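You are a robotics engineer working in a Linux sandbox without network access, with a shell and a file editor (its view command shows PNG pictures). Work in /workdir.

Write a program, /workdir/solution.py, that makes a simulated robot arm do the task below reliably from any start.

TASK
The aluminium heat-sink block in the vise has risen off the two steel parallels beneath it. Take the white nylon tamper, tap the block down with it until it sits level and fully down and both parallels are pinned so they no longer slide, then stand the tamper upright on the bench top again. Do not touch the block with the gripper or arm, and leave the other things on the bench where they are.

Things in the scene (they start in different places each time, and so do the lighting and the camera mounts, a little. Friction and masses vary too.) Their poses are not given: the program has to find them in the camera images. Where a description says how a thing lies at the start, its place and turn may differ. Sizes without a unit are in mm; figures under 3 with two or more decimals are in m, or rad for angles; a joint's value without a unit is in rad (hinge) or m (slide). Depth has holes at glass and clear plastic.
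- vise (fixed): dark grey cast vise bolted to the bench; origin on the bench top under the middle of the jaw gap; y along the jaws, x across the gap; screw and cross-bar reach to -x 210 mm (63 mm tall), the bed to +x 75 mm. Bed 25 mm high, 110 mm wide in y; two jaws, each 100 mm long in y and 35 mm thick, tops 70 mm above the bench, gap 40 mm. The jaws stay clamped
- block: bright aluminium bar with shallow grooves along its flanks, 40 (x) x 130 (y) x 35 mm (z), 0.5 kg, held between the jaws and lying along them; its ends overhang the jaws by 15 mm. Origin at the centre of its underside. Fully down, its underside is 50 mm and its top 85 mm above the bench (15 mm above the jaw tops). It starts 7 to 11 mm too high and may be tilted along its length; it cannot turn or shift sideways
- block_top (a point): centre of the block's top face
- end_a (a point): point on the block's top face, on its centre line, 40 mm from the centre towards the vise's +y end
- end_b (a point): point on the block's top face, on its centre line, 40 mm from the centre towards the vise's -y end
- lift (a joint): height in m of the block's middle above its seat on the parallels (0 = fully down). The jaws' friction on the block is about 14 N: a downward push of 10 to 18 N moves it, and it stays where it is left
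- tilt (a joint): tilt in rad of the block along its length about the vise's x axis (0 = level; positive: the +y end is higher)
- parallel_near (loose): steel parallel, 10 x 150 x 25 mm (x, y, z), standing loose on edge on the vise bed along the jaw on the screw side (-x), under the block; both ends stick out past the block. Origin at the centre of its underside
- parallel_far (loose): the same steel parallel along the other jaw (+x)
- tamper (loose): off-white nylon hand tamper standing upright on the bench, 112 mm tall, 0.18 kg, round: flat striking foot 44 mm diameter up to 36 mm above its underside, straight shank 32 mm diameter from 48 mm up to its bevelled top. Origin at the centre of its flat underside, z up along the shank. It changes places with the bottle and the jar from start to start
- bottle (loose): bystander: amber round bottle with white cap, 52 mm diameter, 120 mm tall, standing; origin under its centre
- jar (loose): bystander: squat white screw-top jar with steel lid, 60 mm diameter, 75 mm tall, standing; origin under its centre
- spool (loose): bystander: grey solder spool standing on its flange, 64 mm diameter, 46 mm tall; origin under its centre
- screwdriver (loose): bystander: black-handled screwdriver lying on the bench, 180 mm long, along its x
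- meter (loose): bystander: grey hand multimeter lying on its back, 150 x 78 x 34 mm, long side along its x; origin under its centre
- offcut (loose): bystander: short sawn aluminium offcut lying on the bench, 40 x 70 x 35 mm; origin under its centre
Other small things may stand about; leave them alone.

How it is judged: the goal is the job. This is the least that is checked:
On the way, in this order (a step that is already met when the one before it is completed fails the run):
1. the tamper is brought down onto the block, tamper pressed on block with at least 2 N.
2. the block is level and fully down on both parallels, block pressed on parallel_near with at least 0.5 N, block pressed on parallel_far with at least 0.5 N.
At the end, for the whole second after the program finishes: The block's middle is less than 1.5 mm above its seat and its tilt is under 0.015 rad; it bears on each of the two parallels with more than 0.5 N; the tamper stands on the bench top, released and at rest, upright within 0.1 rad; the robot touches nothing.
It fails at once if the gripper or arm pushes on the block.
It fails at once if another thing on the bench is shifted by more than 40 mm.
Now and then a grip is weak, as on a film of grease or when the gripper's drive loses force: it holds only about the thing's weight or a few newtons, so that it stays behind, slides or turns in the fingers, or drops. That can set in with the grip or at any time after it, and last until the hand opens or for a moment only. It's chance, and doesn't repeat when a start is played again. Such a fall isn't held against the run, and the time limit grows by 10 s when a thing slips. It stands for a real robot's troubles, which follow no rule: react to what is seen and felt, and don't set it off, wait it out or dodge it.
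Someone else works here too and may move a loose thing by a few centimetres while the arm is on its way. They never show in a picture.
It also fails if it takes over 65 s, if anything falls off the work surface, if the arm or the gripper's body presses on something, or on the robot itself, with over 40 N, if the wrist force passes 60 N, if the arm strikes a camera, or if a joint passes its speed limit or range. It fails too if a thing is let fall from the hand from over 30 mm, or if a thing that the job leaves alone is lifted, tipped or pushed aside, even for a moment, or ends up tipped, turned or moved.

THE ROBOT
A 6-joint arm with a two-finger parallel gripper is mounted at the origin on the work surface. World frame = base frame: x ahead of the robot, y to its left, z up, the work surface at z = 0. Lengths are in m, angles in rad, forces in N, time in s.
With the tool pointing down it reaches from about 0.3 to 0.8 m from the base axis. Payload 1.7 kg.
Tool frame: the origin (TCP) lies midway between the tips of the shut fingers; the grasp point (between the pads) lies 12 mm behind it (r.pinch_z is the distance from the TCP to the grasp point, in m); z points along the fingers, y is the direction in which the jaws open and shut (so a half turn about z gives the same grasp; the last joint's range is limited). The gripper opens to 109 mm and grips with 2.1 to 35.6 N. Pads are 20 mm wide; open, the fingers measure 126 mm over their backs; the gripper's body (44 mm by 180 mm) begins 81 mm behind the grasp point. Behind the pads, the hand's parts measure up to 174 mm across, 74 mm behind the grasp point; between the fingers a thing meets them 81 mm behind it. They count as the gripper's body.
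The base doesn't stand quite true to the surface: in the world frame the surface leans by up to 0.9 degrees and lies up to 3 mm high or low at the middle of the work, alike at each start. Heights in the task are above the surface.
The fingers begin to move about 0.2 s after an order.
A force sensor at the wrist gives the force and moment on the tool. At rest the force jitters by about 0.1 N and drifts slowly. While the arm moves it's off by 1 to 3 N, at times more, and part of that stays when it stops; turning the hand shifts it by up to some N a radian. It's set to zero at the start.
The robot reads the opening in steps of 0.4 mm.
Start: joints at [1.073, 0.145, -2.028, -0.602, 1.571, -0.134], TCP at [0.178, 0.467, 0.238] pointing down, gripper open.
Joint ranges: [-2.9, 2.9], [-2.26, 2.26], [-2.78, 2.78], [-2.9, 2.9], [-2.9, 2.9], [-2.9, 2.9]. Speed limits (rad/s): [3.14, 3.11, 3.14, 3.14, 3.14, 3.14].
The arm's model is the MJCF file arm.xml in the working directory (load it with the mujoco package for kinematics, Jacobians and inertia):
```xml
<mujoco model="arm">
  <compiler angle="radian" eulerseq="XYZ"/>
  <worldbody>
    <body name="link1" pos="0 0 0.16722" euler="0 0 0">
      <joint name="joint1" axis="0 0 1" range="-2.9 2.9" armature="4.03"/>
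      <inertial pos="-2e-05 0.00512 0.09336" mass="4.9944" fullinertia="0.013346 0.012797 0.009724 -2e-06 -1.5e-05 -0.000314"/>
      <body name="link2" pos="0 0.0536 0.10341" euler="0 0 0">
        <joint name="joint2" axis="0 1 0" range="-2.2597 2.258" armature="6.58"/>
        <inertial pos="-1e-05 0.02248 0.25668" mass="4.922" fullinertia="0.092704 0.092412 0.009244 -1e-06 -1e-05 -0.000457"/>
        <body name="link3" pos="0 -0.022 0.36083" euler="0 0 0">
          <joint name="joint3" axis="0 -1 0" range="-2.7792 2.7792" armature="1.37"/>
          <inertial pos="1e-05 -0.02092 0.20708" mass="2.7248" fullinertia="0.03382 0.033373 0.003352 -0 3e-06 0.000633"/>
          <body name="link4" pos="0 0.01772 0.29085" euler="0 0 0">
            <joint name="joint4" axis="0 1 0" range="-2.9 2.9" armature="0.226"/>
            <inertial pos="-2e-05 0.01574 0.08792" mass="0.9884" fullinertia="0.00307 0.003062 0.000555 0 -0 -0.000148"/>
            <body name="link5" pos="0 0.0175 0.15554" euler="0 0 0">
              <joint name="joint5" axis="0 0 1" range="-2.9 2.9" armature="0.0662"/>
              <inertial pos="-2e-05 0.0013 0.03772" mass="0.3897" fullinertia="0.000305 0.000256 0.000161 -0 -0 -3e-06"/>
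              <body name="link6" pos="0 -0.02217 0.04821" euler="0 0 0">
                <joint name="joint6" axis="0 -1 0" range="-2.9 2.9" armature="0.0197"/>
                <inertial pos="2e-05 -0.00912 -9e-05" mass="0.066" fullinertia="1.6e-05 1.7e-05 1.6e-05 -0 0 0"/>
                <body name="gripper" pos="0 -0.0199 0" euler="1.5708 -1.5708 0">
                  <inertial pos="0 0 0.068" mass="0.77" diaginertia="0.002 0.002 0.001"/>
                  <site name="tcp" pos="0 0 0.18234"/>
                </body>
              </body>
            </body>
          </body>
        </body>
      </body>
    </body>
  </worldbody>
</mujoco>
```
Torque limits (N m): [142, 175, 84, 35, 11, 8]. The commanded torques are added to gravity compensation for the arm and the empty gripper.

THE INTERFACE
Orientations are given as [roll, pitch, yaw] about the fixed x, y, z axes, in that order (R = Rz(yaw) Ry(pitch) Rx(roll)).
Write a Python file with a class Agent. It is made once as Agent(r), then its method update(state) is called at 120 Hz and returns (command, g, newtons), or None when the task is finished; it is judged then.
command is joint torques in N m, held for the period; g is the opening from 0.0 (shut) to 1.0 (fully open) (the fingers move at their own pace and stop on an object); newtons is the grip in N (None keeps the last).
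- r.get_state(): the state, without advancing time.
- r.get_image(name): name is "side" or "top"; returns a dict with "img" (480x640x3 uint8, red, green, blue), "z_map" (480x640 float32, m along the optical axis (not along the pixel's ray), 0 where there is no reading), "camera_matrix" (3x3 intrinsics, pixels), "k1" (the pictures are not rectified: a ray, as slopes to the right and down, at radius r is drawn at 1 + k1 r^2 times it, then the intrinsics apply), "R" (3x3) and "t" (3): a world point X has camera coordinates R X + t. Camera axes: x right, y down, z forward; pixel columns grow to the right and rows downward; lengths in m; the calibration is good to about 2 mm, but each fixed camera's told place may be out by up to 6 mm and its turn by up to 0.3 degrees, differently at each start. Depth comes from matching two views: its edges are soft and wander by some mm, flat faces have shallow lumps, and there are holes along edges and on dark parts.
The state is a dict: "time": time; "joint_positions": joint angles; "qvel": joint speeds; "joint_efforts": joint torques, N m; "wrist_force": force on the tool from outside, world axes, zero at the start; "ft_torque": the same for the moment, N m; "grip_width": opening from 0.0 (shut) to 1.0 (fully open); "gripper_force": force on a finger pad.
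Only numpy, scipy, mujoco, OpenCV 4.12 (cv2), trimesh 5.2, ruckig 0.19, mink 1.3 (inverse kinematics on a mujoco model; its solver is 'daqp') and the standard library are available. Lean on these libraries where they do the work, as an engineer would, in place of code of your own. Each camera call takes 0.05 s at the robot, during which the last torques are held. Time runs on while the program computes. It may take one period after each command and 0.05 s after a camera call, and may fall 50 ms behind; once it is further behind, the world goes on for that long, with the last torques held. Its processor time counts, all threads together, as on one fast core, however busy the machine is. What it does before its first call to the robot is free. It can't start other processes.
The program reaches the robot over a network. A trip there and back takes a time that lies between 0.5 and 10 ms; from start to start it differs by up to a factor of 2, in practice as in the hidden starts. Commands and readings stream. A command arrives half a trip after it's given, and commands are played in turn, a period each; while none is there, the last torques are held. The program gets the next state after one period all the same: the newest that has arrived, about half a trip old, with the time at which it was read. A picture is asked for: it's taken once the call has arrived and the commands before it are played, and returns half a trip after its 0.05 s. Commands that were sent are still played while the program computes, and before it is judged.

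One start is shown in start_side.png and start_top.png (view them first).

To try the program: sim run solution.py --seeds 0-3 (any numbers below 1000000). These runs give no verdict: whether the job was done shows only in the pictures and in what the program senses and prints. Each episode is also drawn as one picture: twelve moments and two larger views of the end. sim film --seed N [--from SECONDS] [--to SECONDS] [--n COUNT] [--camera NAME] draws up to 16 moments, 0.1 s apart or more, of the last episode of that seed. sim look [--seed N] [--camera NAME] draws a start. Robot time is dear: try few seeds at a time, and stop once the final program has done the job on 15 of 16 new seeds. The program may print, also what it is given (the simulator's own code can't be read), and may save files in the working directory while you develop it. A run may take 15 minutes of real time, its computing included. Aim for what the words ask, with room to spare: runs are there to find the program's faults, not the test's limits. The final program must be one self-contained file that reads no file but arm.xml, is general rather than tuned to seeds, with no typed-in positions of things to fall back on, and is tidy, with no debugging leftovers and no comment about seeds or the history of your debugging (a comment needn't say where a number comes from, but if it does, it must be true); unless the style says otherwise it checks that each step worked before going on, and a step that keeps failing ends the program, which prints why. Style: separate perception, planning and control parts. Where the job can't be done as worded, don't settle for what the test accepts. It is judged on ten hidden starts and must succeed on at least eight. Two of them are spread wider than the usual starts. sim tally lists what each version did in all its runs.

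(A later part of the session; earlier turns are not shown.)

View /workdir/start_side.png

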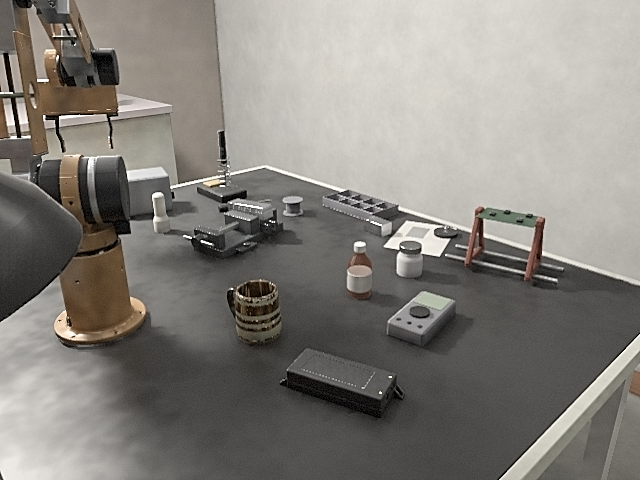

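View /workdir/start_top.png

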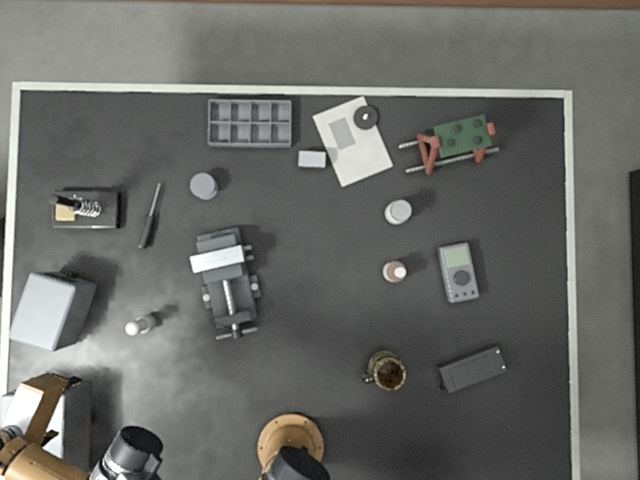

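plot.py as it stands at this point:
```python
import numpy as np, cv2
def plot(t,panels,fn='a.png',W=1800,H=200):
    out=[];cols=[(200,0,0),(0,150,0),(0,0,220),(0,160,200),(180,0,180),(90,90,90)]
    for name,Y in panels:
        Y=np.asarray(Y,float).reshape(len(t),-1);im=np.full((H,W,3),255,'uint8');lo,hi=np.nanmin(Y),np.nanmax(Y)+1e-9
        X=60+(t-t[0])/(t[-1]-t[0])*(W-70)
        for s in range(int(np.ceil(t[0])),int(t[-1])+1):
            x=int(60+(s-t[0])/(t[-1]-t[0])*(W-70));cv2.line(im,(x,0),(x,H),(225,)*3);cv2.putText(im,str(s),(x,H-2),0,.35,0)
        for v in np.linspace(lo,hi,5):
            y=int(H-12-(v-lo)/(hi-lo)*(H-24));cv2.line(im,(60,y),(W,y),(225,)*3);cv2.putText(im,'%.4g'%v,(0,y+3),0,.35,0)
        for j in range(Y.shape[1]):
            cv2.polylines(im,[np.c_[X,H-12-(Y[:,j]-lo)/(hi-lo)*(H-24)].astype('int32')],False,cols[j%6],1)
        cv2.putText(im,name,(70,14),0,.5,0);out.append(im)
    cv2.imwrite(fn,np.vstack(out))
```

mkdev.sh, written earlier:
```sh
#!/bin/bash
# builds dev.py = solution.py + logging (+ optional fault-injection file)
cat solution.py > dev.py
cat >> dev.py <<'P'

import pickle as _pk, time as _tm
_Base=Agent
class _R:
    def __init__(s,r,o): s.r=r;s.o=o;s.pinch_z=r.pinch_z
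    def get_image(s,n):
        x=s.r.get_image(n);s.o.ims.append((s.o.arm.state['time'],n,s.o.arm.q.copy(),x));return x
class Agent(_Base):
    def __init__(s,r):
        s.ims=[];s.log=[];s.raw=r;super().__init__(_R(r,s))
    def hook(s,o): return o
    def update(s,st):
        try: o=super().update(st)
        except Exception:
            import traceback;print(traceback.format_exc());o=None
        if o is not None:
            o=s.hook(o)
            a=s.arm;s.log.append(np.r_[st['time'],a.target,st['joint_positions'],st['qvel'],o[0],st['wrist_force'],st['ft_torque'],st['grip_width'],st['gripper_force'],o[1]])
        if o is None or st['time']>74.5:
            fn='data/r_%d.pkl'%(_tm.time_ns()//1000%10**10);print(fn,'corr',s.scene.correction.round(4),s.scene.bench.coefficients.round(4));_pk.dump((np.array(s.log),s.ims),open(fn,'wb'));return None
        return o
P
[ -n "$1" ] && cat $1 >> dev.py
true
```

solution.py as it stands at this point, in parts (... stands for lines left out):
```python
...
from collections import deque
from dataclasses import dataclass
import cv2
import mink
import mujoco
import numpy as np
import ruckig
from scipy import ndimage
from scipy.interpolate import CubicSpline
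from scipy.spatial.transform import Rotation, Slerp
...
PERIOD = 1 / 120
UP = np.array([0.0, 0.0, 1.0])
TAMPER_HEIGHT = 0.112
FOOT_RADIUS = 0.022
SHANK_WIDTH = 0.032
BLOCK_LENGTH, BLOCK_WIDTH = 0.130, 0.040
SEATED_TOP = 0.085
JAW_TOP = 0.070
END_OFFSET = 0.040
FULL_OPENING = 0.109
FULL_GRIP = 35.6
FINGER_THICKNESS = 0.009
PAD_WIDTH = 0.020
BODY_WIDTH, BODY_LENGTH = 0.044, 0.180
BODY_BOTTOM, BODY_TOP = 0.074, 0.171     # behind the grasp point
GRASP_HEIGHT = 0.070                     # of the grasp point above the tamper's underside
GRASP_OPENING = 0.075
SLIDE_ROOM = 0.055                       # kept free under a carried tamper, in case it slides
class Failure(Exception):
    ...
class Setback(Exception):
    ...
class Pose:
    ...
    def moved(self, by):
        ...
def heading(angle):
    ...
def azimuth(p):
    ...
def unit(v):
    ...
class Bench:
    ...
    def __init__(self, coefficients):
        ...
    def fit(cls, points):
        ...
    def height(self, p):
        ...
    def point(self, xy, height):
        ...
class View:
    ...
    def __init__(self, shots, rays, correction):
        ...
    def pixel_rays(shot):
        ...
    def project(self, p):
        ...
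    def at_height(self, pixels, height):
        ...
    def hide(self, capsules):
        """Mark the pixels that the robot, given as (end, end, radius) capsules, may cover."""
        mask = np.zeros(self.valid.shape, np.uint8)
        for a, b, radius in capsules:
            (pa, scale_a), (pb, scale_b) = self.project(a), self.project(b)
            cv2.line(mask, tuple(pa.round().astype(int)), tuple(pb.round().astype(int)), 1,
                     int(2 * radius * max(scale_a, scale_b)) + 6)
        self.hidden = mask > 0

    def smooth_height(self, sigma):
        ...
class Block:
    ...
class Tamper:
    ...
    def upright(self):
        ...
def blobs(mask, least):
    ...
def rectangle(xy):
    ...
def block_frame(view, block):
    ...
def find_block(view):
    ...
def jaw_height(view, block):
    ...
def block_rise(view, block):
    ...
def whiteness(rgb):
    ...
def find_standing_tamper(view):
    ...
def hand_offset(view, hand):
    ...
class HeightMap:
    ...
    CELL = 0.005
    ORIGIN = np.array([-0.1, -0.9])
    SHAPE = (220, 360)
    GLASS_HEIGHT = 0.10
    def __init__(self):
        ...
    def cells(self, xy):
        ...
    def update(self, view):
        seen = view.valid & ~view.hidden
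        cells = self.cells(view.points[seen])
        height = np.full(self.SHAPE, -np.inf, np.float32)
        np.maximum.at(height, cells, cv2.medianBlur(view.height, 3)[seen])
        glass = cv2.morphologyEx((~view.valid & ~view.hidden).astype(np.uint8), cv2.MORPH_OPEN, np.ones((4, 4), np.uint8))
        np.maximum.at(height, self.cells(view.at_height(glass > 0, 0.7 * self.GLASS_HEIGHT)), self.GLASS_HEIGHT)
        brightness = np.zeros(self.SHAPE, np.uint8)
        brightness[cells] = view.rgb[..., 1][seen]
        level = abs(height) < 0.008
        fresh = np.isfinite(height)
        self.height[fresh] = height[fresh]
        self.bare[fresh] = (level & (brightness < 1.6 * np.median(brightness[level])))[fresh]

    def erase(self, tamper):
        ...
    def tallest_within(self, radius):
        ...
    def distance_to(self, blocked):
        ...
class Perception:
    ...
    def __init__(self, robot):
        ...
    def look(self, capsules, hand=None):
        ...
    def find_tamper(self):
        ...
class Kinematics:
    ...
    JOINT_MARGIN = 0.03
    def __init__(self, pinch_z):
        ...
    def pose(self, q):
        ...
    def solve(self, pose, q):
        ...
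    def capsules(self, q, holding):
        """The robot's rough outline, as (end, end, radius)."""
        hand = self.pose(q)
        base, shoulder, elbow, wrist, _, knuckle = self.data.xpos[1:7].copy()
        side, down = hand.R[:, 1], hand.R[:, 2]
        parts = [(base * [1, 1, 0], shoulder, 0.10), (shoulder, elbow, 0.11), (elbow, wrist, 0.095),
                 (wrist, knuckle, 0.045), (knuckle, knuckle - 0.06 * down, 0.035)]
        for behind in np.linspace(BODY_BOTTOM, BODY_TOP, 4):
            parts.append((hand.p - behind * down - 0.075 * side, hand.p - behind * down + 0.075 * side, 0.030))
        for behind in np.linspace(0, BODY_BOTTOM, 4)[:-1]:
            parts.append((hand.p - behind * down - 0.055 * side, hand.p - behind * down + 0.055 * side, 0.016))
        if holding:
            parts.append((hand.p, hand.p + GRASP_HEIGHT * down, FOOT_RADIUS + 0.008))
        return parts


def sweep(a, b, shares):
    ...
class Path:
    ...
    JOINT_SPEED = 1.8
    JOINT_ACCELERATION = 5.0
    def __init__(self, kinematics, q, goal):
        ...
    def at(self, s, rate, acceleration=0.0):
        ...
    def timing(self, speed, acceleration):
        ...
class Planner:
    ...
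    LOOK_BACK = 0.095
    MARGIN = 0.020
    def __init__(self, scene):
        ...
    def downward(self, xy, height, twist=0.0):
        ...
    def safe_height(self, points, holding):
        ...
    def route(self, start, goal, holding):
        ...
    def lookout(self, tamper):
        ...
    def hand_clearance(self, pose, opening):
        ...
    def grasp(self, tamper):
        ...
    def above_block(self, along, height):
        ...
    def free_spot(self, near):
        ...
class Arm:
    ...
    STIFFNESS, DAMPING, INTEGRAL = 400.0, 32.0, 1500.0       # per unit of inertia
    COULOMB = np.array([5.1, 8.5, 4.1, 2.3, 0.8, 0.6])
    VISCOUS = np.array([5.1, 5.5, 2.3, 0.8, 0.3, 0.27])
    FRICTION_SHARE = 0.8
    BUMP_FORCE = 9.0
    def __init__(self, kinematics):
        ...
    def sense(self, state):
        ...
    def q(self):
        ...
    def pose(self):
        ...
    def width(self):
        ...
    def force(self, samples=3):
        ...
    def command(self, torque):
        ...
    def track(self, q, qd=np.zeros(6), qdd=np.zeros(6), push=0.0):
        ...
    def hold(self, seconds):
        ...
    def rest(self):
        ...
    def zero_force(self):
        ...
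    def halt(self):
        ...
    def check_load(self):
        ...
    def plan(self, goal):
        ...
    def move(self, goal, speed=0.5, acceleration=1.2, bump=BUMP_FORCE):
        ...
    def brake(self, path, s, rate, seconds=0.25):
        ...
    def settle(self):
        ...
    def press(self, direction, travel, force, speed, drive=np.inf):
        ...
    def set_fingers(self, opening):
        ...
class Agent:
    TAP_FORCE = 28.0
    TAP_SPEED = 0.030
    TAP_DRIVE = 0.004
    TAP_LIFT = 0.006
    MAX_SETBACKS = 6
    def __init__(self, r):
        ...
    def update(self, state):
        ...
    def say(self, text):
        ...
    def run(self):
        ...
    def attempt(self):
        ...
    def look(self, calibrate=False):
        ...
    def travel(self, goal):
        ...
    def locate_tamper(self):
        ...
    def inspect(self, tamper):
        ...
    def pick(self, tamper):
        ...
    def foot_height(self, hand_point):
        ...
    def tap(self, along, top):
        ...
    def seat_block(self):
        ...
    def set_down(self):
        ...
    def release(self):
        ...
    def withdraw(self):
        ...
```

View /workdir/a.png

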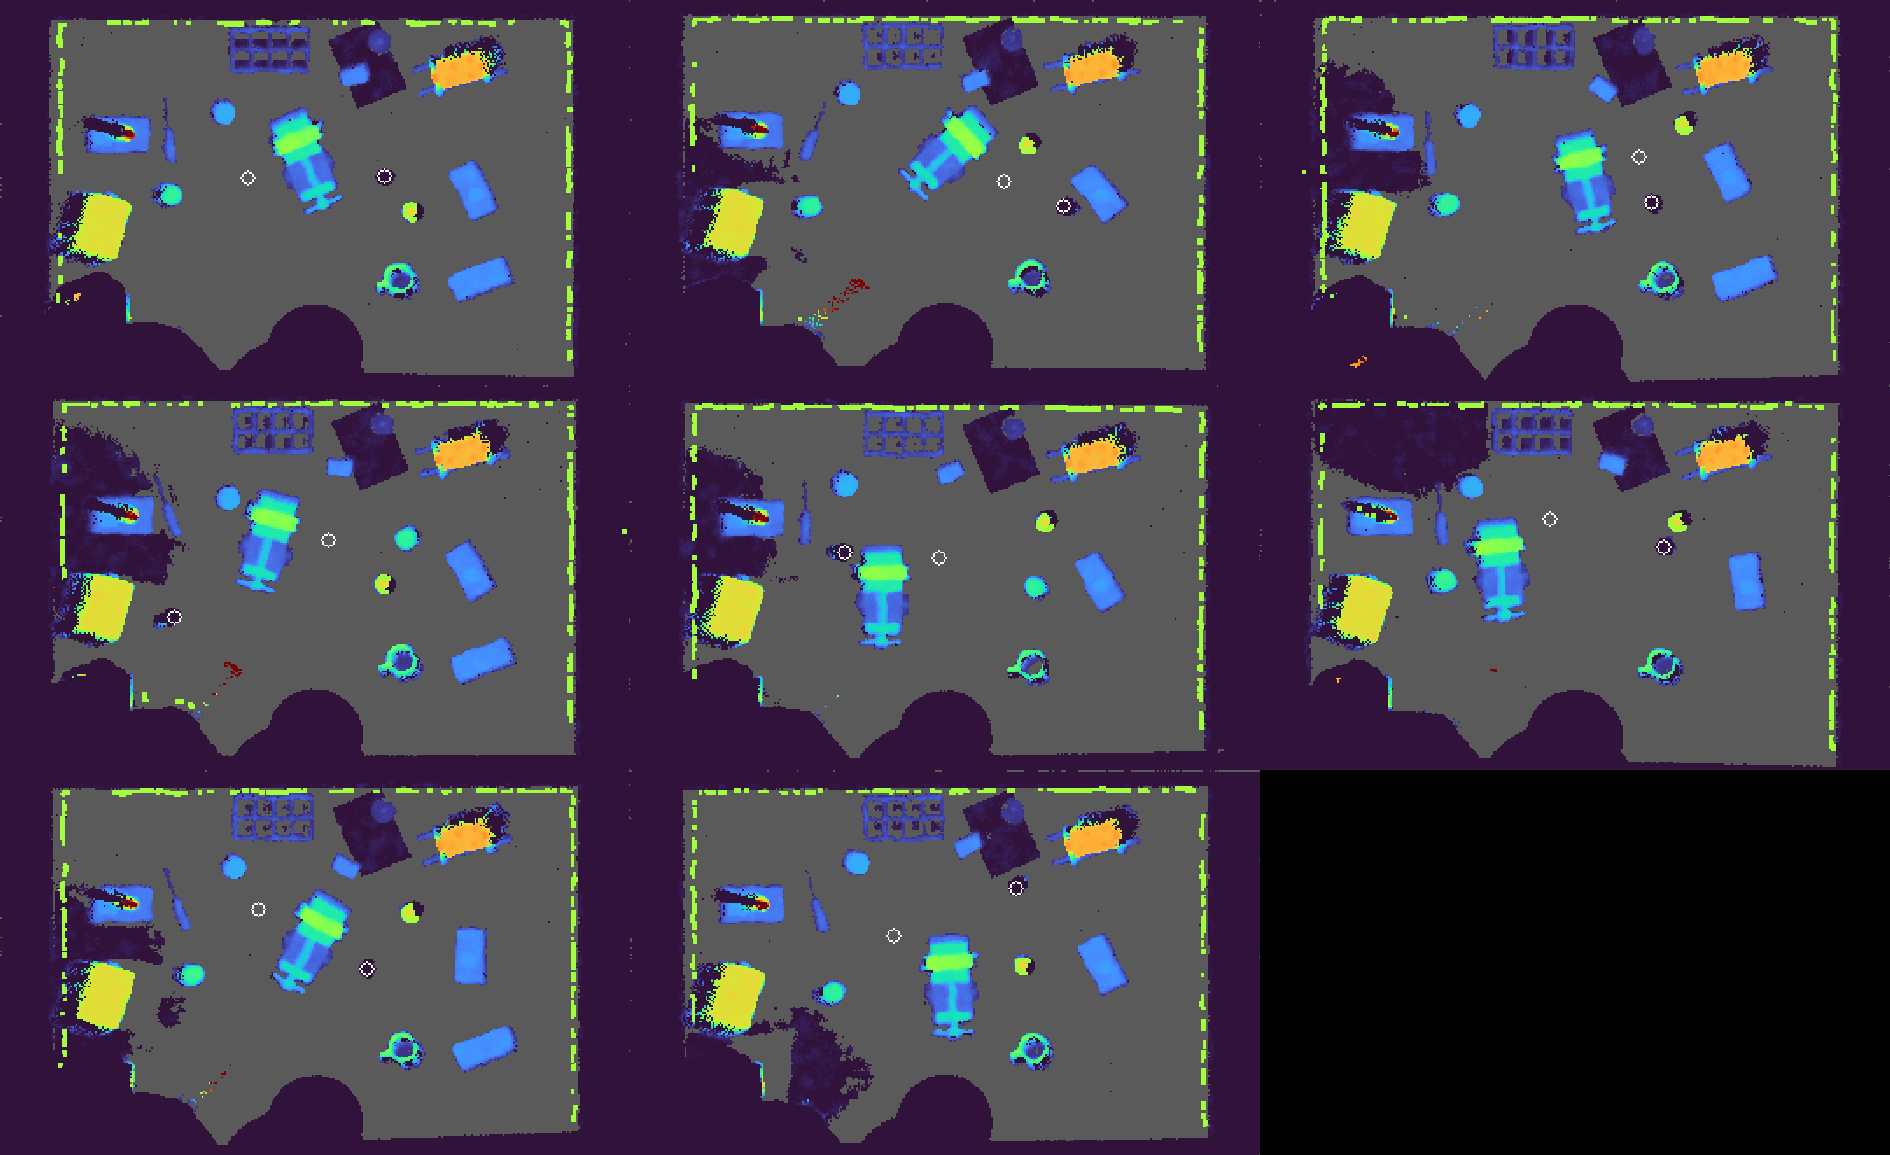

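```bash
cd /workdir; python - <<'E'
s=open('solution.py').read()
s=s.replace("""        mask = np.zeros(self.valid.shape, np.uint8)
        for a, b""","""        mask = cv2.dilate((self.height > 0.26).astype(np.uint8), np.ones((21, 21), np.uint8))
        for a, b""")
s=s.replace("(elbow, wrist, 0.095),","(elbow, wrist, 0.11),")
s=s.replace("""        np.maximum.at(height, self.cells(view.at_height(glass""","""        for outline in cv2.findContours(glass, cv2.RETR_EXTERNAL, cv2.CHAIN_APPROX_SIMPLE)[0]:
            if max(cv2.boundingRect(outline)[2:]) < 45:
                cv2.fillConvexPoly(glass, cv2.convexHull(outline), 1)
        np.maximum.at(height, self.cells(view.at_height(glass""")
open('solution.py','w').write(s)
E
cat > pl.py <<'E'
import sys,pickle,glob,os,numpy as np
from plot import plot
from solution import *
f=sys.argv[1] if len(sys.argv)>1 and sys.argv[1]!='-' else max(glob.glob('data/r_*'),key=os.path.getmtime)
L,im=pickle.load(open(f,'rb'))
if len(sys.argv)>2: L=L[(L[:,0]>float(sys.argv[2]))&(L[:,0]<float(sys.argv[3]))]
k=Kinematics(.0115);p=np.array([k.pose(q).p for q in L[:,7:13]]);pr=np.array([k.pose(q).p for q in L[:,1:7]])
plot(L[:,0],[('qerr',L[:,1:7]-L[:,7:13]),('perr mm',1e3*(pr-p)),('z',1e3*p[:,2]),('v',L[:,13:19]),('F',L[:,25:28]),('T',L[:,28:31]),('w mm',L[:,31]*109),('gf',L[:,32])],H=175)
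E
./mkdev.sh; sim run dev.py --seeds 0; python pl.py
```

View /workdir/a.png

```text
seed 0: ran (27.86 s)
  peaks (forces smoothed over 0.04 s; joint_speed as a share of its limit): {'wrist_N': 31.88, 'joint_speed': 0.43}
  printed:
      2.8 s  tamper at [ 0.4035 -0.3402  0.0032], 8 mm from where it was expected
      5.7 s  gripped 31.5 mm with 35.6 N
     10.2 s  block felt at 95.9 mm, seen at 95.0 mm
     11.1 s  tap at +0 mm: 10 N, down to 91.6 mm from 95.7
     12.4 s  tap at +0 mm: 14 N, down to 87.0 mm from 91.1
     13.8 s  tap at +0 mm: 34 N, down to 84.4 mm from 86.6
     15.5 s  tap at +40 mm: 33 N, down to 84.4 mm from 84.7
     17.2 s  tap at -40 mm: 35 N, down to 84.3 mm from 84.6
     18.9 s  tap at +0 mm: 35 N, down to 84.4 mm from 84.7
     24.1 s  bench felt at -0.3 mm
     26.6 s  tamper at [ 0.4755 -0.1703  0.003 ], 4 mm from where it was expected
     26.6 s  done: the block is seated and the tamper stands on the bench
    data/r_7629880125.pkl corr [-0.0063 -0.0031 -0.0023] [ 0.003 -0.003  0.001]
seed 0 drawn, picture: /workdir/pics/film_10_0.png
1 run
```

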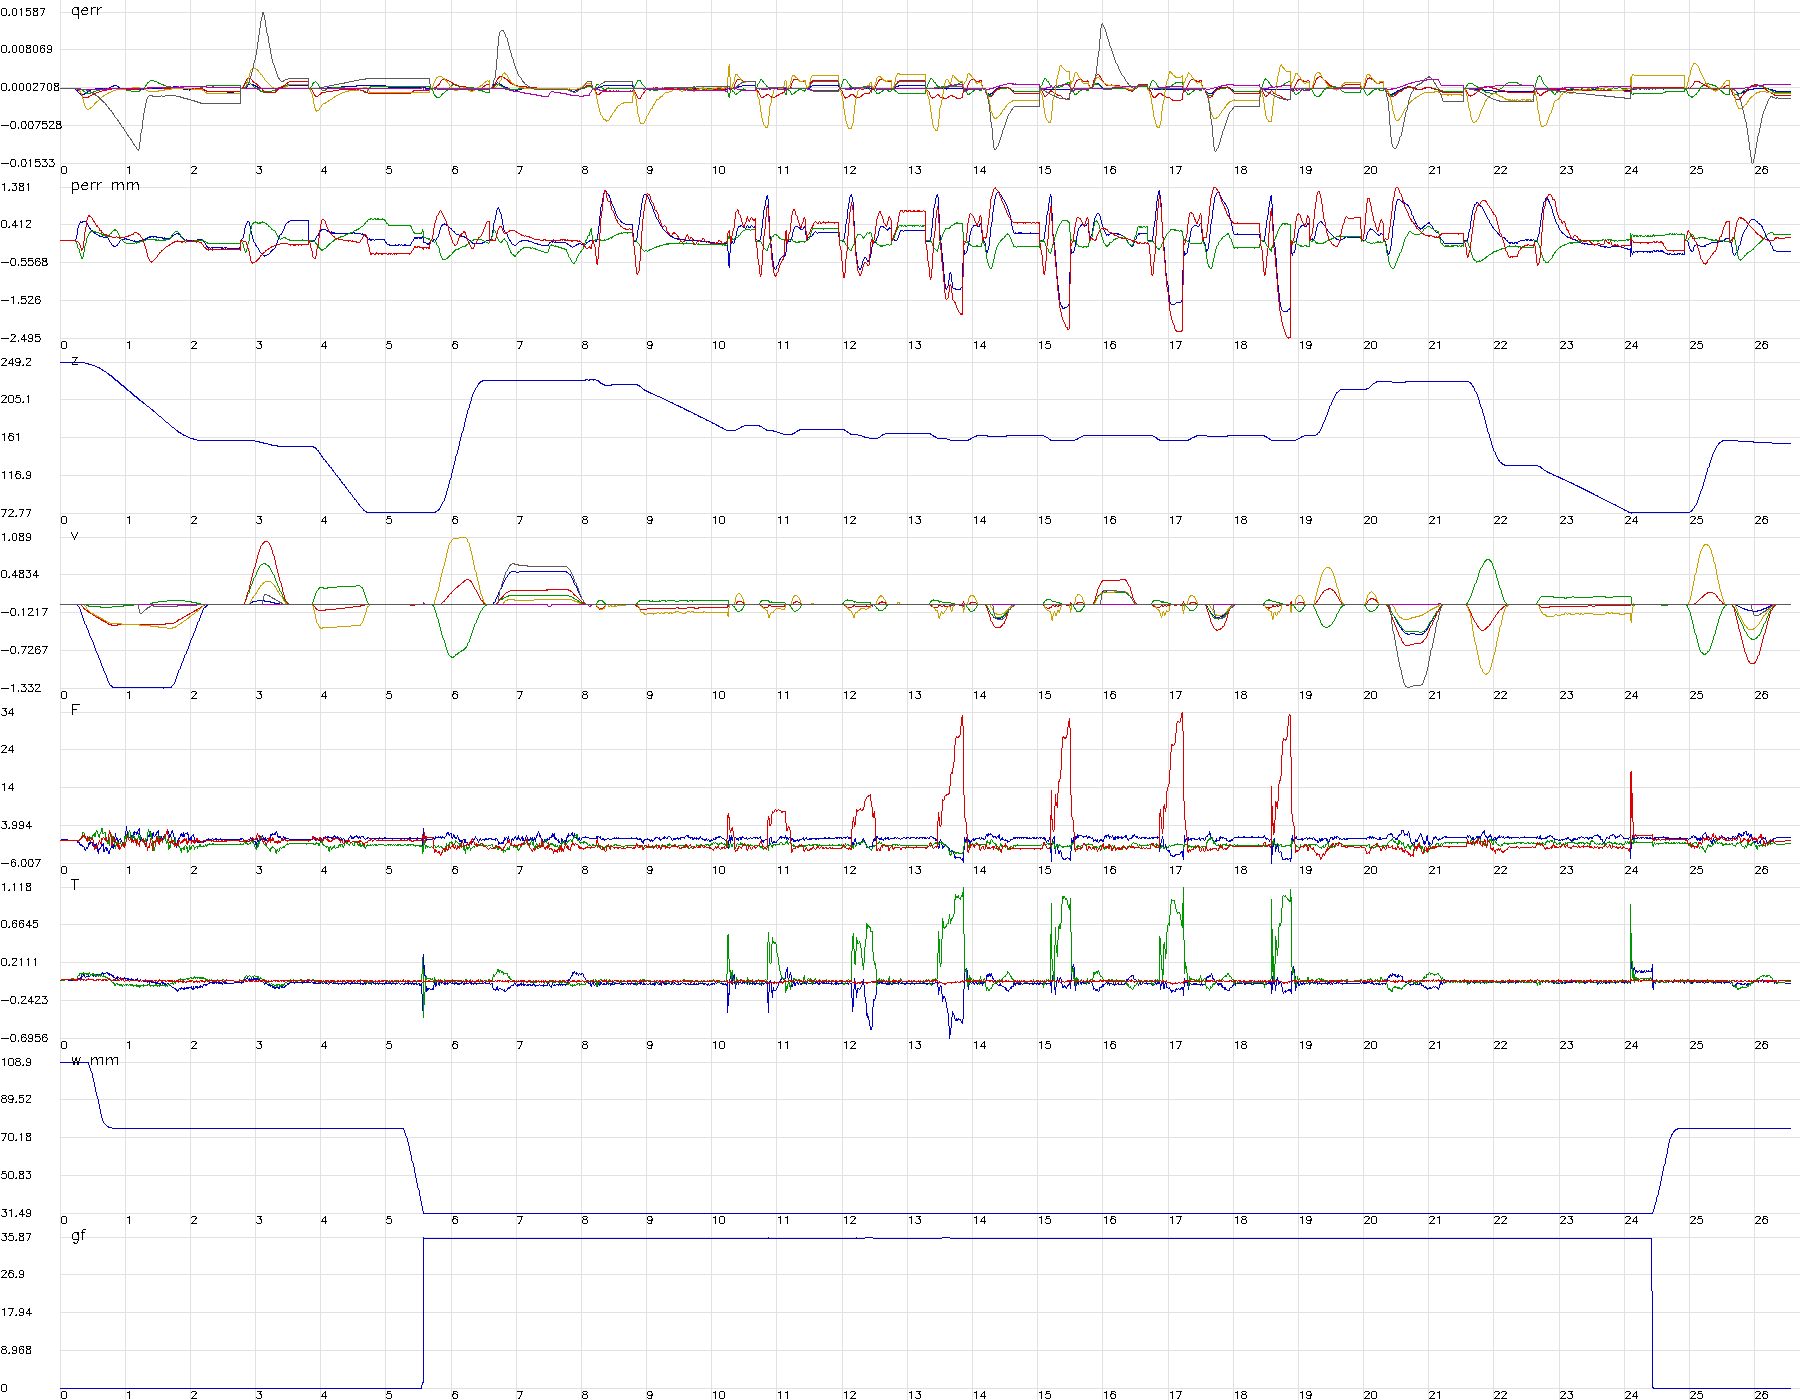

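View /workdir/pics/film_10_0.png

```bash
cd /workdir; sim run dev.py --seeds 1-8
```

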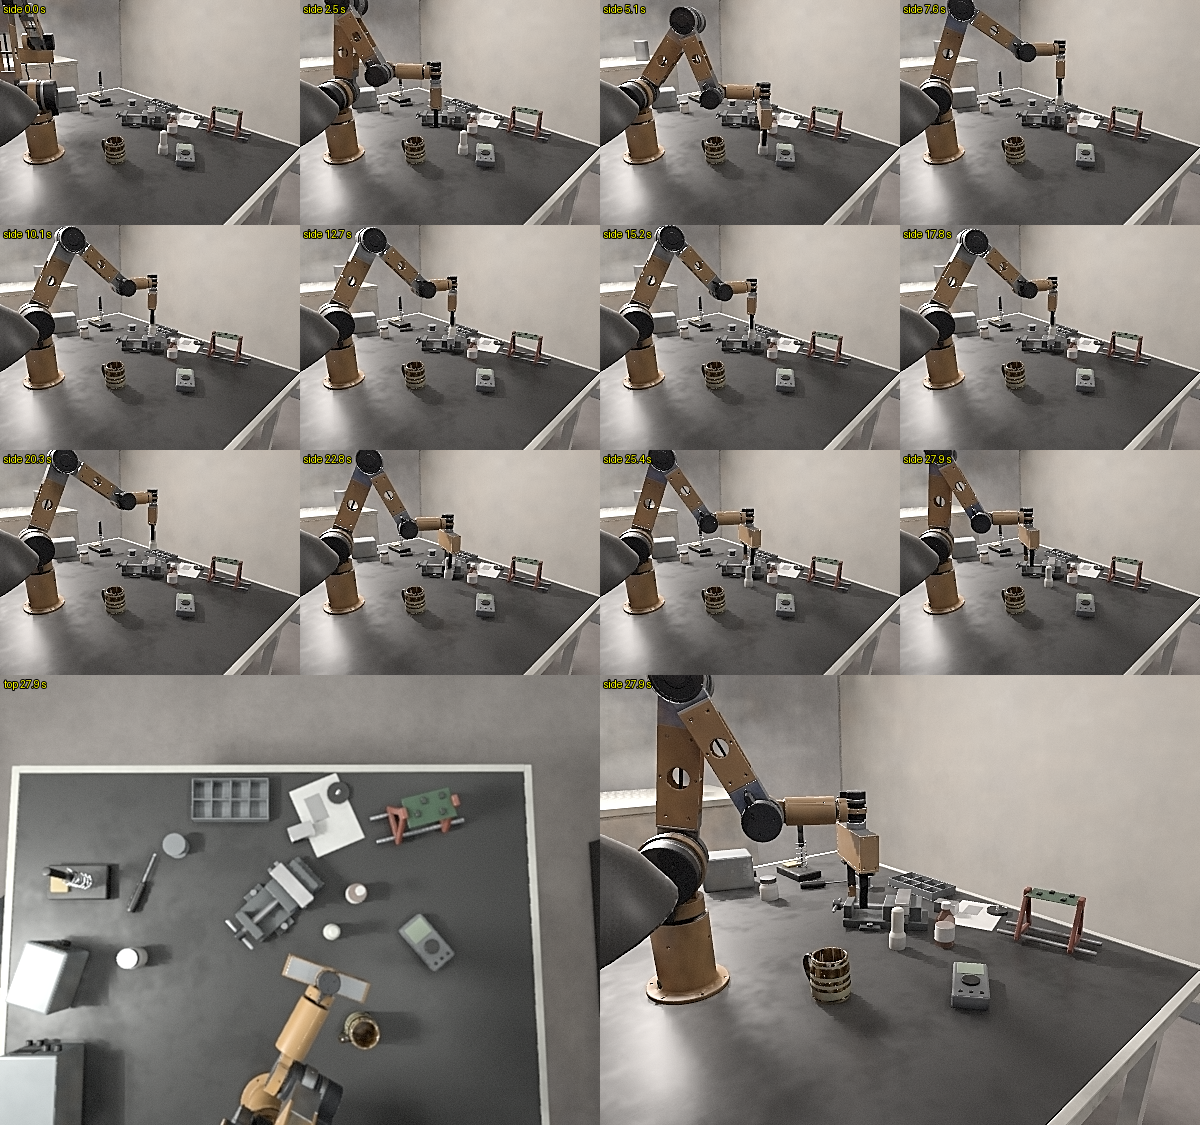

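```text
seed 1: ran (25.92 s)
  peaks (forces smoothed over 0.04 s; joint_speed as a share of its limit): {'wrist_N': 31.82, 'joint_speed': 0.42}
  printed:
      2.5 s  tamper at [ 0.4974 -0.202   0.0025], 8 mm from where it was expected
      5.4 s  gripped 31.5 mm with 35.6 N
      9.7 s  block felt at 92.4 mm, seen at 91.5 mm
     10.6 s  tap at +0 mm: 10 N, down to 88.2 mm from 92.2
     12.1 s  tap at +0 mm: 34 N, down to 83.6 mm from 87.6
     13.7 s  tap at +40 mm: 34 N, down to 83.4 mm from 83.6
     15.4 s  tap at -40 mm: 34 N, down to 83.8 mm from 84.0
     17.1 s  tap at +0 mm: 34 N, down to 83.6 mm from 83.9
     22.1 s  bench felt at -0.3 mm
     24.6 s  tamper at [ 0.6102 -0.1303  0.0028], 3 mm from where it was expected
     24.6 s  done: the block is seated and the tamper stands on the bench
    data/r_7666908637.pkl corr [ 0.0026 -0.0066  0.003 ] [0.0021 0.0007 0.0015]
seed 2: ran (26.83 s)
  peaks (forces smoothed over 0.04 s; joint_speed as a share of its limit): {'wrist_N': 32.34, 'joint_speed': 0.53}; upsets: ['tamper was moved 19 mm at 1.7 s']
  printed:
      1.5 s  tamper at [ 3.338e-01  4.040e-01 -1.000e-04], 8 mm from where it was expected
      4.5 s  gripped 30.7 mm with 35.6 N
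      9.0 s  block felt at 92.9 mm, seen at 92.6 mm
     10.1 s  tap at +0 mm: 9 N, down to 88.7 mm from 92.7
     11.5 s  tap at +0 mm: 22 N, down to 84.1 mm from 88.1
     12.9 s  tap at +0 mm: 34 N, down to 83.9 mm from 84.1
     14.6 s  tap at +40 mm: 35 N, down to 83.9 mm from 84.1
     16.3 s  tap at -40 mm: 33 N, down to 84.0 mm from 84.1
     18.0 s  tap at +0 mm: 35 N, down to 83.9 mm from 84.1
     23.0 s  bench felt at -0.7 mm
     25.5 s  tamper at [ 0.5661 -0.0403  0.0033], 12 mm from where it was expected
     25.5 s  done: the block is seated and the tamper stands on the bench
    data/r_7670523001.pkl corr [-0.0067  0.002  -0.0055] [ 0.0069 -0.004  -0.0008]
seed 3: ran (24.85 s)
  peaks (forces smoothed over 0.04 s; joint_speed as a share of its limit): {'wrist_N': 31.02, 'joint_speed': 0.45}; upsets: ['tamper was moved 25 mm at 1.4 s']
  printed:
      2.6 s  tamper at [ 0.4044 -0.196   0.0013], 29 mm from where it was expected
      5.1 s  gripped 31.1 mm with 35.6 N
      8.9 s  block felt at 94.1 mm, seen at 92.6 mm
      9.7 s  tap at +0 mm: 10 N, down to 89.9 mm from 93.9
     11.2 s  tap at +0 mm: 34 N, down to 85.4 mm from 89.3
     12.8 s  tap at +40 mm: 33 N, down to 85.5 mm from 85.7
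     14.5 s  tap at -40 mm: 33 N, down to 85.2 mm from 85.5
     16.1 s  tap at +0 mm: 34 N, down to 85.4 mm from 85.6
     21.1 s  bench felt at 0.0 mm
     23.5 s  tamper at [ 0.5498 -0.1815  0.0016], 2 mm from where it was expected
     23.5 s  done: the block is seated and the tamper stands on the bench
    data/r_7665728889.pkl corr [-0.0029  0.0025 -0.0012] [ 0.0036 -0.0075 -0.0018]
seed 4: ran (39.1 s, 0.05 s of it while the program computed)
  peaks (forces smoothed over 0.04 s; joint_speed as a share of its limit): {'wrist_N': 30.76, 'joint_speed': 0.57}
  printed:
      1.9 s  tamper at [5.240e-01 2.867e-01 2.000e-04], 4 mm from where it was expected
      4.6 s  gripped 31.1 mm with 35.6 N
      8.8 s  block felt at 93.6 mm, seen at 92.7 mm
      9.9 s  tap at +0 mm: 6 N, down to 89.0 mm from 93.1
     11.4 s  tap at +0 mm: 10 N, down to 84.2 mm from 88.3
     13.0 s  tap at +0 mm: 10 N, down to 79.7 mm from 83.8
     13.0 s  setback: the tamper slides in the fingers
     17.1 s  tamper at [0.4666 0.1709 0.0884], 2 mm from where it was expected
     19.8 s  gripped 31.5 mm with 35.3 N
     23.9 s  block felt at 87.9 mm, seen at 92.7 mm
     25.1 s  tap at +0 mm: 33 N, down to 86.0 mm from 87.8
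     26.8 s  tap at +40 mm: 33 N, down to 85.8 mm from 86.2
     28.5 s  tap at -40 mm: 33 N, down to 85.6 mm from 85.9
     30.1 s  tap at +0 mm: 32 N, down to 85.7 mm from 85.9
     35.1 s  bench felt at 1.0 mm
     37.8 s  tamper at [0.5161 0.023  0.0013], 1 mm from where it was expected
     37.8 s  done: the block is seated and the tamper stands on the bench
    data/r_7691521279.pkl corr [0.0019 0.0019 0.0019] [ 0.002  -0.0046  0.0004]
seed 5: ran (29.65 s)
  peaks (forces smoothed over 0.04 s; joint_speed as a share of its limit): {'wrist_N': 30.48, 'joint_speed': 0.4}
  printed:
      2.6 s  tamper at [ 5.368e-01 -2.510e-01  5.000e-04], 8 mm from where it was expected
      5.5 s  gripped 31.1 mm with 35.6 N
     10.6 s  block felt at 94.2 mm, seen at 92.7 mm
     11.6 s  tap at +0 mm: 10 N, down to 90.1 mm from 94.1
     13.2 s  tap at +0 mm: 14 N, down to 85.6 mm from 89.7
     14.9 s  tap at +0 mm: 33 N, down to 84.6 mm from 85.4
     16.8 s  tap at +40 mm: 34 N, down to 84.5 mm from 84.7
     18.7 s  tap at -40 mm: 33 N, down to 84.5 mm from 84.7
     20.6 s  tap at +0 mm: 34 N, down to 84.6 mm from 84.7
     25.7 s  bench felt at -0.3 mm
     28.4 s  tamper at [ 6.012e-01  6.610e-02 -5.000e-04], 2 mm from where it was expected
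     28.4 s  done: the block is seated and the tamper stands on the bench
    data/r_7695361673.pkl corr [ 0.0001 -0.0002  0.0077] [ 0.0036 -0.0038 -0.0024]
seed 6: ran (25.27 s)
  peaks (forces smoothed over 0.04 s; joint_speed as a share of its limit): {'wrist_N': 31.91, 'joint_speed': 0.42}
  printed:
      2.6 s  tamper at [ 0.6644 -0.2018  0.0021], 1 mm from where it was expected
      5.4 s  gripped 31.1 mm with 35.6 N
      9.2 s  block felt at 93.9 mm, seen at 92.2 mm
     10.1 s  tap at +0 mm: 13 N, down to 89.7 mm from 93.7
     11.6 s  tap at +0 mm: 32 N, down to 85.9 mm from 89.5
     13.2 s  tap at +40 mm: 33 N, down to 86.0 mm from 86.3
     14.9 s  tap at -40 mm: 32 N, down to 85.7 mm from 85.9
     16.6 s  tap at +0 mm: 33 N, down to 85.9 mm from 86.1
     21.5 s  bench felt at 0.3 mm
     24.0 s  tamper at [ 0.5609 -0.1544  0.0013], 4 mm from where it was expected
     24.0 s  done: the block is seated and the tamper stands on the bench
    data/r_7692332324.pkl corr [0.0013 0.0013 0.0001] [ 0.0043 -0.0087 -0.0024]
seed 7: ran (25.35 s)
  peaks (forces smoothed over 0.04 s; joint_speed as a share of its limit): {'wrist_N': 31.58, 'joint_speed': 0.45}
  printed:
      2.4 s  tamper at [ 4.339e-01 -1.436e-01  4.000e-04], 6 mm from where it was expected
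      5.3 s  gripped 31.1 mm with 35.6 N
      8.8 s  block felt at 92.5 mm, seen at 92.4 mm
      9.6 s  tap at +0 mm: 10 N, down to 88.3 mm from 92.3
     11.3 s  tap at +0 mm: 34 N, down to 84.5 mm from 87.8
     13.0 s  tap at +40 mm: 33 N, down to 84.5 mm from 84.6
     14.8 s  tap at -40 mm: 34 N, down to 84.6 mm from 84.7
     16.4 s  tap at +0 mm: 34 N, down to 84.5 mm from 84.7
     21.4 s  bench felt at -0.7 mm
     24.1 s  tamper at [0.6963 0.1135 0.0009], 2 mm from where it was expected
     24.1 s  done: the block is seated and the tamper stands on the bench
    data/r_7695374890.pkl corr [0.0003 0.0049 0.0035] [ 0.0065 -0.0052 -0.0031]
seed 8: ran (26.52 s)
  peaks (forces smoothed over 0.04 s; joint_speed as a share of its limit): {'wrist_N': 30.35, 'joint_speed': 0.42}; upsets: ['tamper was moved 16 mm at 1.9 s']
  printed:
      2.7 s  tamper at [ 0.4438 -0.2828  0.0021], 15 mm from where it was expected
      5.1 s  gripped 31.1 mm with 35.6 N
     10.2 s  block felt at 93.2 mm, seen at 90.9 mm
     11.3 s  tap at +0 mm: 10 N, down to 89.0 mm from 93.1
     12.8 s  tap at +0 mm: 31 N, down to 84.7 mm from 88.5
     14.5 s  tap at +40 mm: 32 N, down to 84.7 mm from 84.9
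     16.2 s  tap at -40 mm: 33 N, down to 84.7 mm from 84.9
     17.9 s  tap at +0 mm: 33 N, down to 84.7 mm from 84.9
     22.8 s  bench felt at -0.1 mm
     25.2 s  tamper at [ 0.5655 -0.0246  0.0014], 4 mm from where it was expected
     25.2 s  done: the block is seated and the tamper stands on the bench
    data/r_7718404607.pkl corr [-0.0019  0.0008 -0.0025] [ 0.0037 -0.0044 -0.0008]
seed 1 drawn, picture: /workdir/pics/film_18_1.png
seed 2 drawn, picture: /workdir/pics/film_18_2.png
seed 3 drawn, picture: /workdir/pics/film_18_3.png
seed 4 drawn, picture: /workdir/pics/film_18_4.png
seed 5 drawn, picture: /workdir/pics/film_18_5.png
seed 6 drawn, picture: /workdir/pics/film_18_6.png
seed 7 drawn, picture: /workdir/pics/film_18_7.png
seed 8 drawn, picture: /workdir/pics/film_18_8.png
8 run
```

```bash
cd /workdir; python pl.py data/r_7691521279.pkl 3 16; python - <<'E'
from solution import *
import pickle
k=Kinematics(.0115)
for f,t,T in [('7670523001',1.7,[.334,.404]),('7665728889',1.4,[.4213,-.22]),('7718404607',1.9,[.44,-.28])]:
    L,im=pickle.load(open('data/r_%s.pkl'%f,'rb'))
    for dt in (-.1,0,.1):
        p=k.pose(L[np.searchsorted(L[:,0],t+dt),7:13]).p;print(f,p.round(3),np.linalg.norm(p-[*T,.056]),np.linalg.norm(p[:2]-T))
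E
sim film --seed 2 --from 1 --to 7 --n 12
```

View /workdir/a.png

```text
7670523001 [0.243 0.288 0.157] 0.17878483183536972 0.14736162817090365
7670523001 [0.251 0.299 0.157] 0.16801803409884644 0.13427166657449557
7670523001 [0.264 0.316 0.155] 0.14981557402473195 0.11211794543981451
7665728889 [0.416 0.072 0.191] 0.3214857565746098 0.291932449535987
7665728889 [0.411 0.015 0.183] 0.26727978892094345 0.23517777311635568
7665728889 [ 0.4   -0.039  0.176] 0.21791623430503068 0.18197446001126572
7718404607 [ 0.382 -0.172  0.165] 0.1640534911731244 0.12270639793524914
7718404607 [ 0.364 -0.2    0.161] 0.152161492710694 0.11040937020839081
7718404607 [ 0.35  -0.218  0.158] 0.14927504656964136 0.10915087820167785
picture: /workdir/pics/part_0_2.png
```

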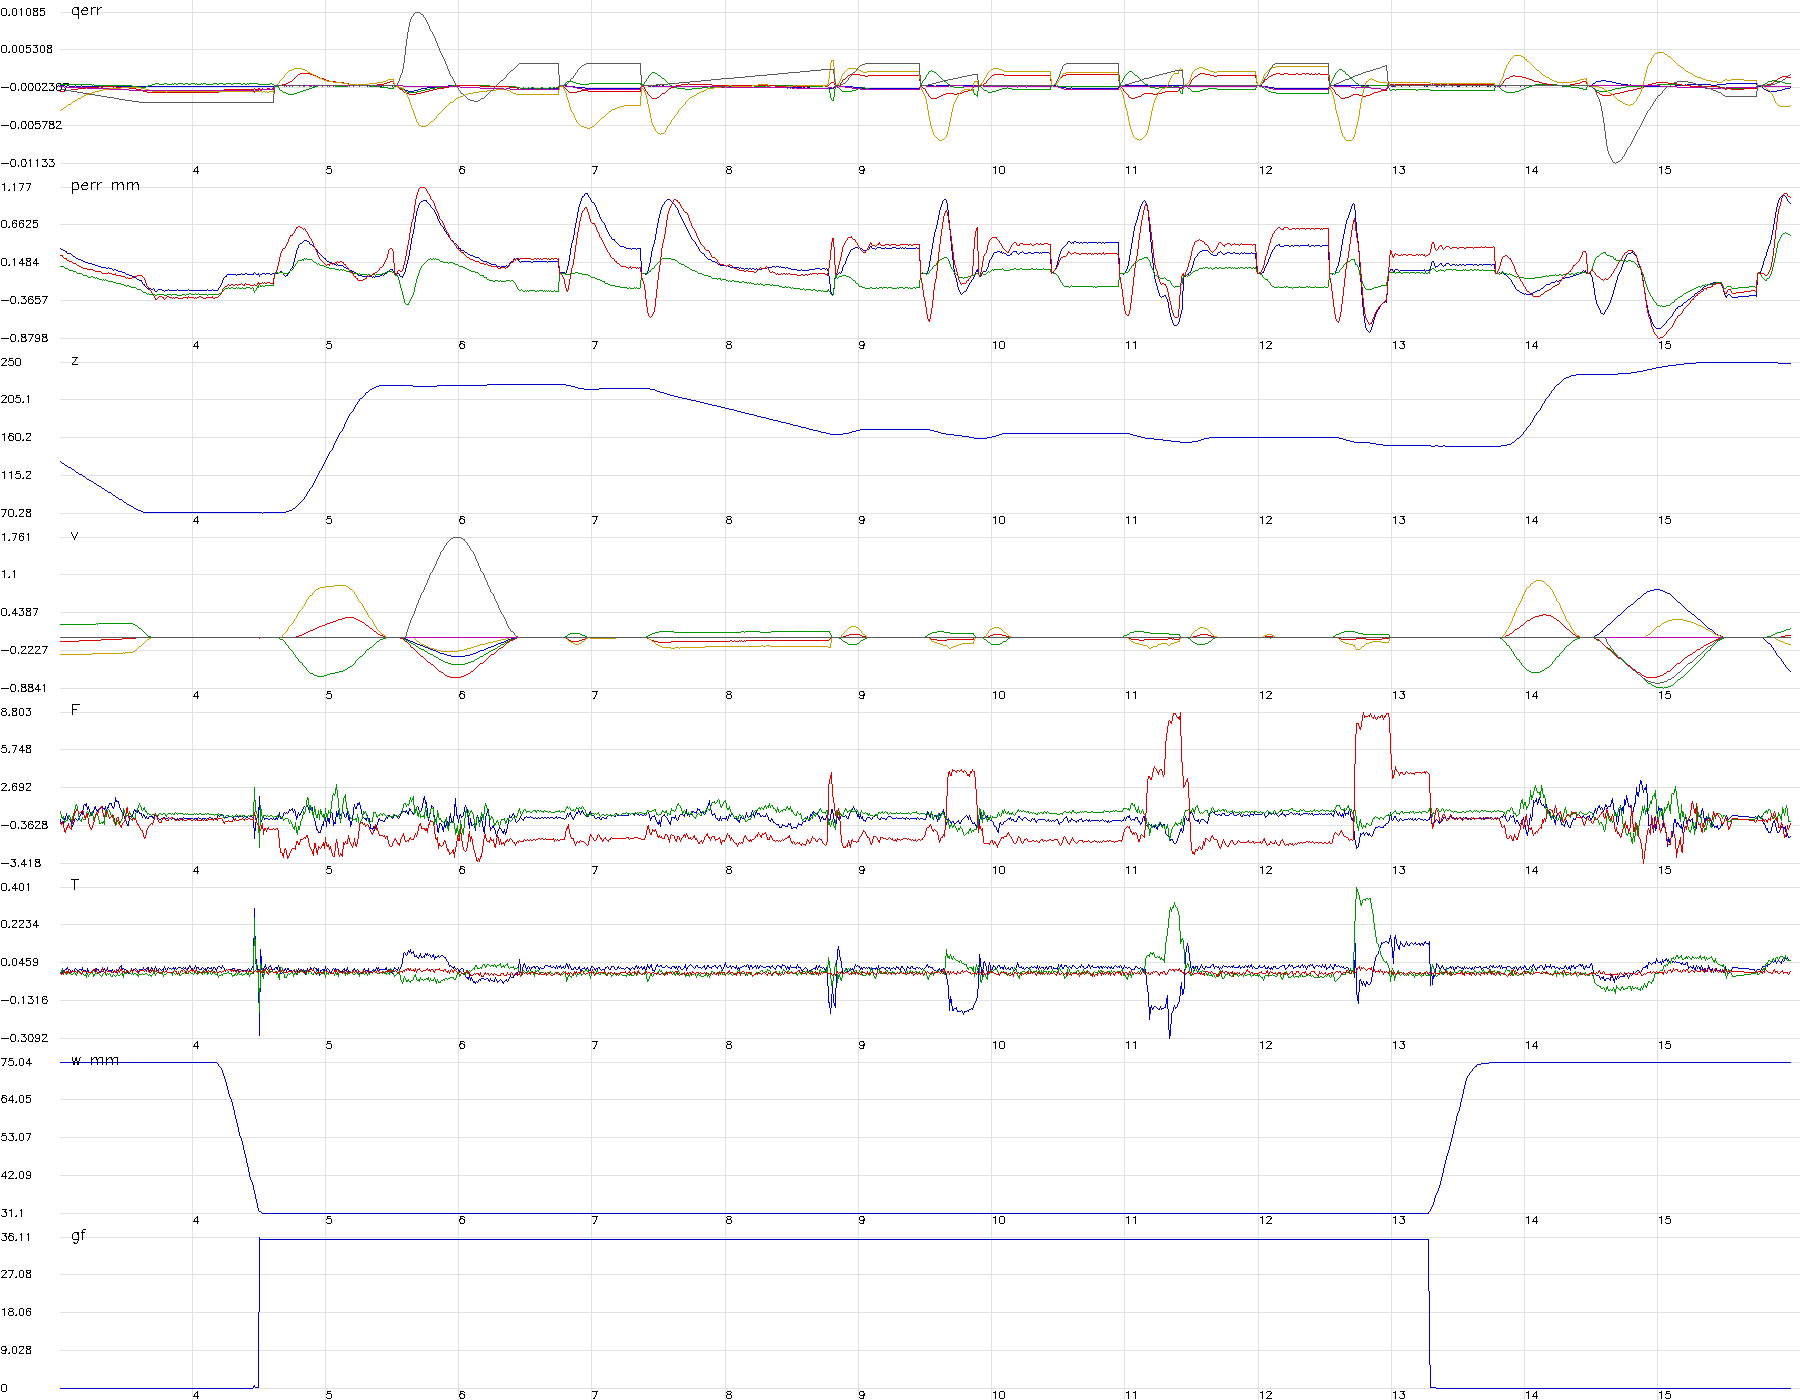

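```bash
cd /workdir; cat > t2.py <<'E'
from solution import *
import pickle,glob
from scipy.ndimage import gaussian_filter1d as gf
np.set_printoptions(precision=2,suppress=True,linewidth=150)
k=Kinematics(.0115);m=k.model;d=mujoco.MjData(m)
for f in sorted(glob.glob('data/r_*')):
    L,im=pickle.load(open(f,'rb'));rays=View.pixel_rays(im[0][3]);print(f)
    offs=[]
    for i in range(3,len(im),3):
        v=View([x[3] for x in im[i:i+3]],rays,np.zeros(3));o=hand_offset(v,k.pose(im[i][2]));print('   t',round(im[i][0],1),None if o is None else o*1e3,end='')
        if o is not None: offs.append(o)
    v=View([x[3] for x in im[-3:]],rays,offs[-1]);T=find_standing_tamper(v)
    j=np.nonzero(L[:,32]>10)[0][-1];P=k.pose(L[j,7:13]);print('\n   tamper in hand frame',((T.foot-P.p)@P.R)*1e3,end='')
    q,vv,u=L[:,7:13],L[:,13:19],L[:,19:25];a=np.gradient(gf(vv,3,axis=0),axis=0)*120;res=[]
    for i in range(len(L)):
        d.qpos[:]=q[i];d.qvel[:]=vv[i];d.qacc[:]=a[i];mujoco.mj_inverse(m,d);res.append(d.qfrc_inverse.copy())
    res=gf(np.roll(u,1,0),3,axis=0)-np.array(res);c=[]
    for j in range(6):
        kk=abs(vv[:,j])>(.1 if j!=4 else .005)
        c.append(np.linalg.lstsq(np.c_[np.sign(vv[kk,j]),vv[kk,j]],res[kk,j],rcond=None)[0][0] if kk.sum()>5 else 0)
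    print('  friction',np.array(c))
E
python t2.py
```

```text
data/r_7629880125.pkl
   t 2.6 [-6.26 -3.08 -2.31]   t 19.8 [-4.88 -1.82 -3.25]   t 26.4 [-6.33 -0.5  -3.08]
   tamper in hand frame [ 1.04 -0.94 70.66]  friction [5.09 8.48 4.64 2.29 0.14 0.6 ]
data/r_7665728889.pkl
   t 2.4 [-2.91  2.52 -1.24]   t 17.1 [-0.02  3.28 -0.69]   t 23.4 [-1.72  3.86 -1.31]
   tamper in hand frame [ 0.88 -3.85 70.44]  friction [5.07 8.19 4.65 2.29 0.36 0.6 ]
data/r_7666908637.pkl
   t 2.4 [ 2.6  -6.61  2.98]   t 18.0 [ 4.81 -6.37  1.16]   t 24.4 [ 2.17 -7.41  1.87]
   tamper in hand frame [ 0.35 -1.25 71.02]  friction [5.09 8.68 4.64 2.22 0.48 0.6 ]
data/r_7670523001.pkl
   t 1.3 [-6.72  2.02 -5.47]   t 18.9 [-3.54  2.7  -5.99]   t 25.3 [-6.06  0.39 -6.27]
   tamper in hand frame [-12.79  -0.36  70.27]  friction [5.13 8.7  4.53 2.28 0.12 0.6 ]
data/r_7691521279.pkl
   t 1.7 [1.95 1.88 1.9 ]   t 15.6 [-0.3   2.7   2.11]   t 16.9 [1.27 1.51 2.32]   t 31.0 [0.41 1.67 2.03]   t 37.6 [0.52 0.78 2.25]
   tamper in hand frame [-3.85  0.45 70.74]  friction [5.17 8.63 4.38 2.3  0.34 0.6 ]
data/r_7692332324.pkl
   t 2.5 [1.26 1.33 0.09]   t 17.5 [0.98 2.71 0.38]   t 23.8 [-0.75  2.23  0.19]
   tamper in hand frame [-0.1  -0.14 70.34]  friction [5.08 8.34 4.53 2.19 0.29 0.6 ]
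data/r_7695361673.pkl
   t 2.4 [ 0.09 -0.18  7.7 ]   t 21.7 [-0.02  0.67  7.35]   t 28.2 [-1.1  -1.52  7.  ]
   tamper in hand frame [-3.89  2.19 70.52]  friction [5.31 8.51 4.41 2.25 0.65 0.6 ]
data/r_7695374890.pkl
   t 2.3 [0.32 4.93 3.47]   t 17.3 [2.85 1.48 3.51]   t 23.9 [3.15 5.17 3.89]
   tamper in hand frame [ 0.47 -1.37 68.94]  friction [5.28 8.71 4.34 2.22 0.42 0.6 ]
data/r_7718404607.pkl
   t 2.5 [-1.91  0.81 -2.49]   t 18.8 [-1.1   6.54 -2.12]   t 25.0 [-2.04  4.79 -2.13]
   tamper in hand frame [ 1.19 -2.64 69.79]  friction [5.09 8.4  4.61 2.29 0.06 0.6 ]
```

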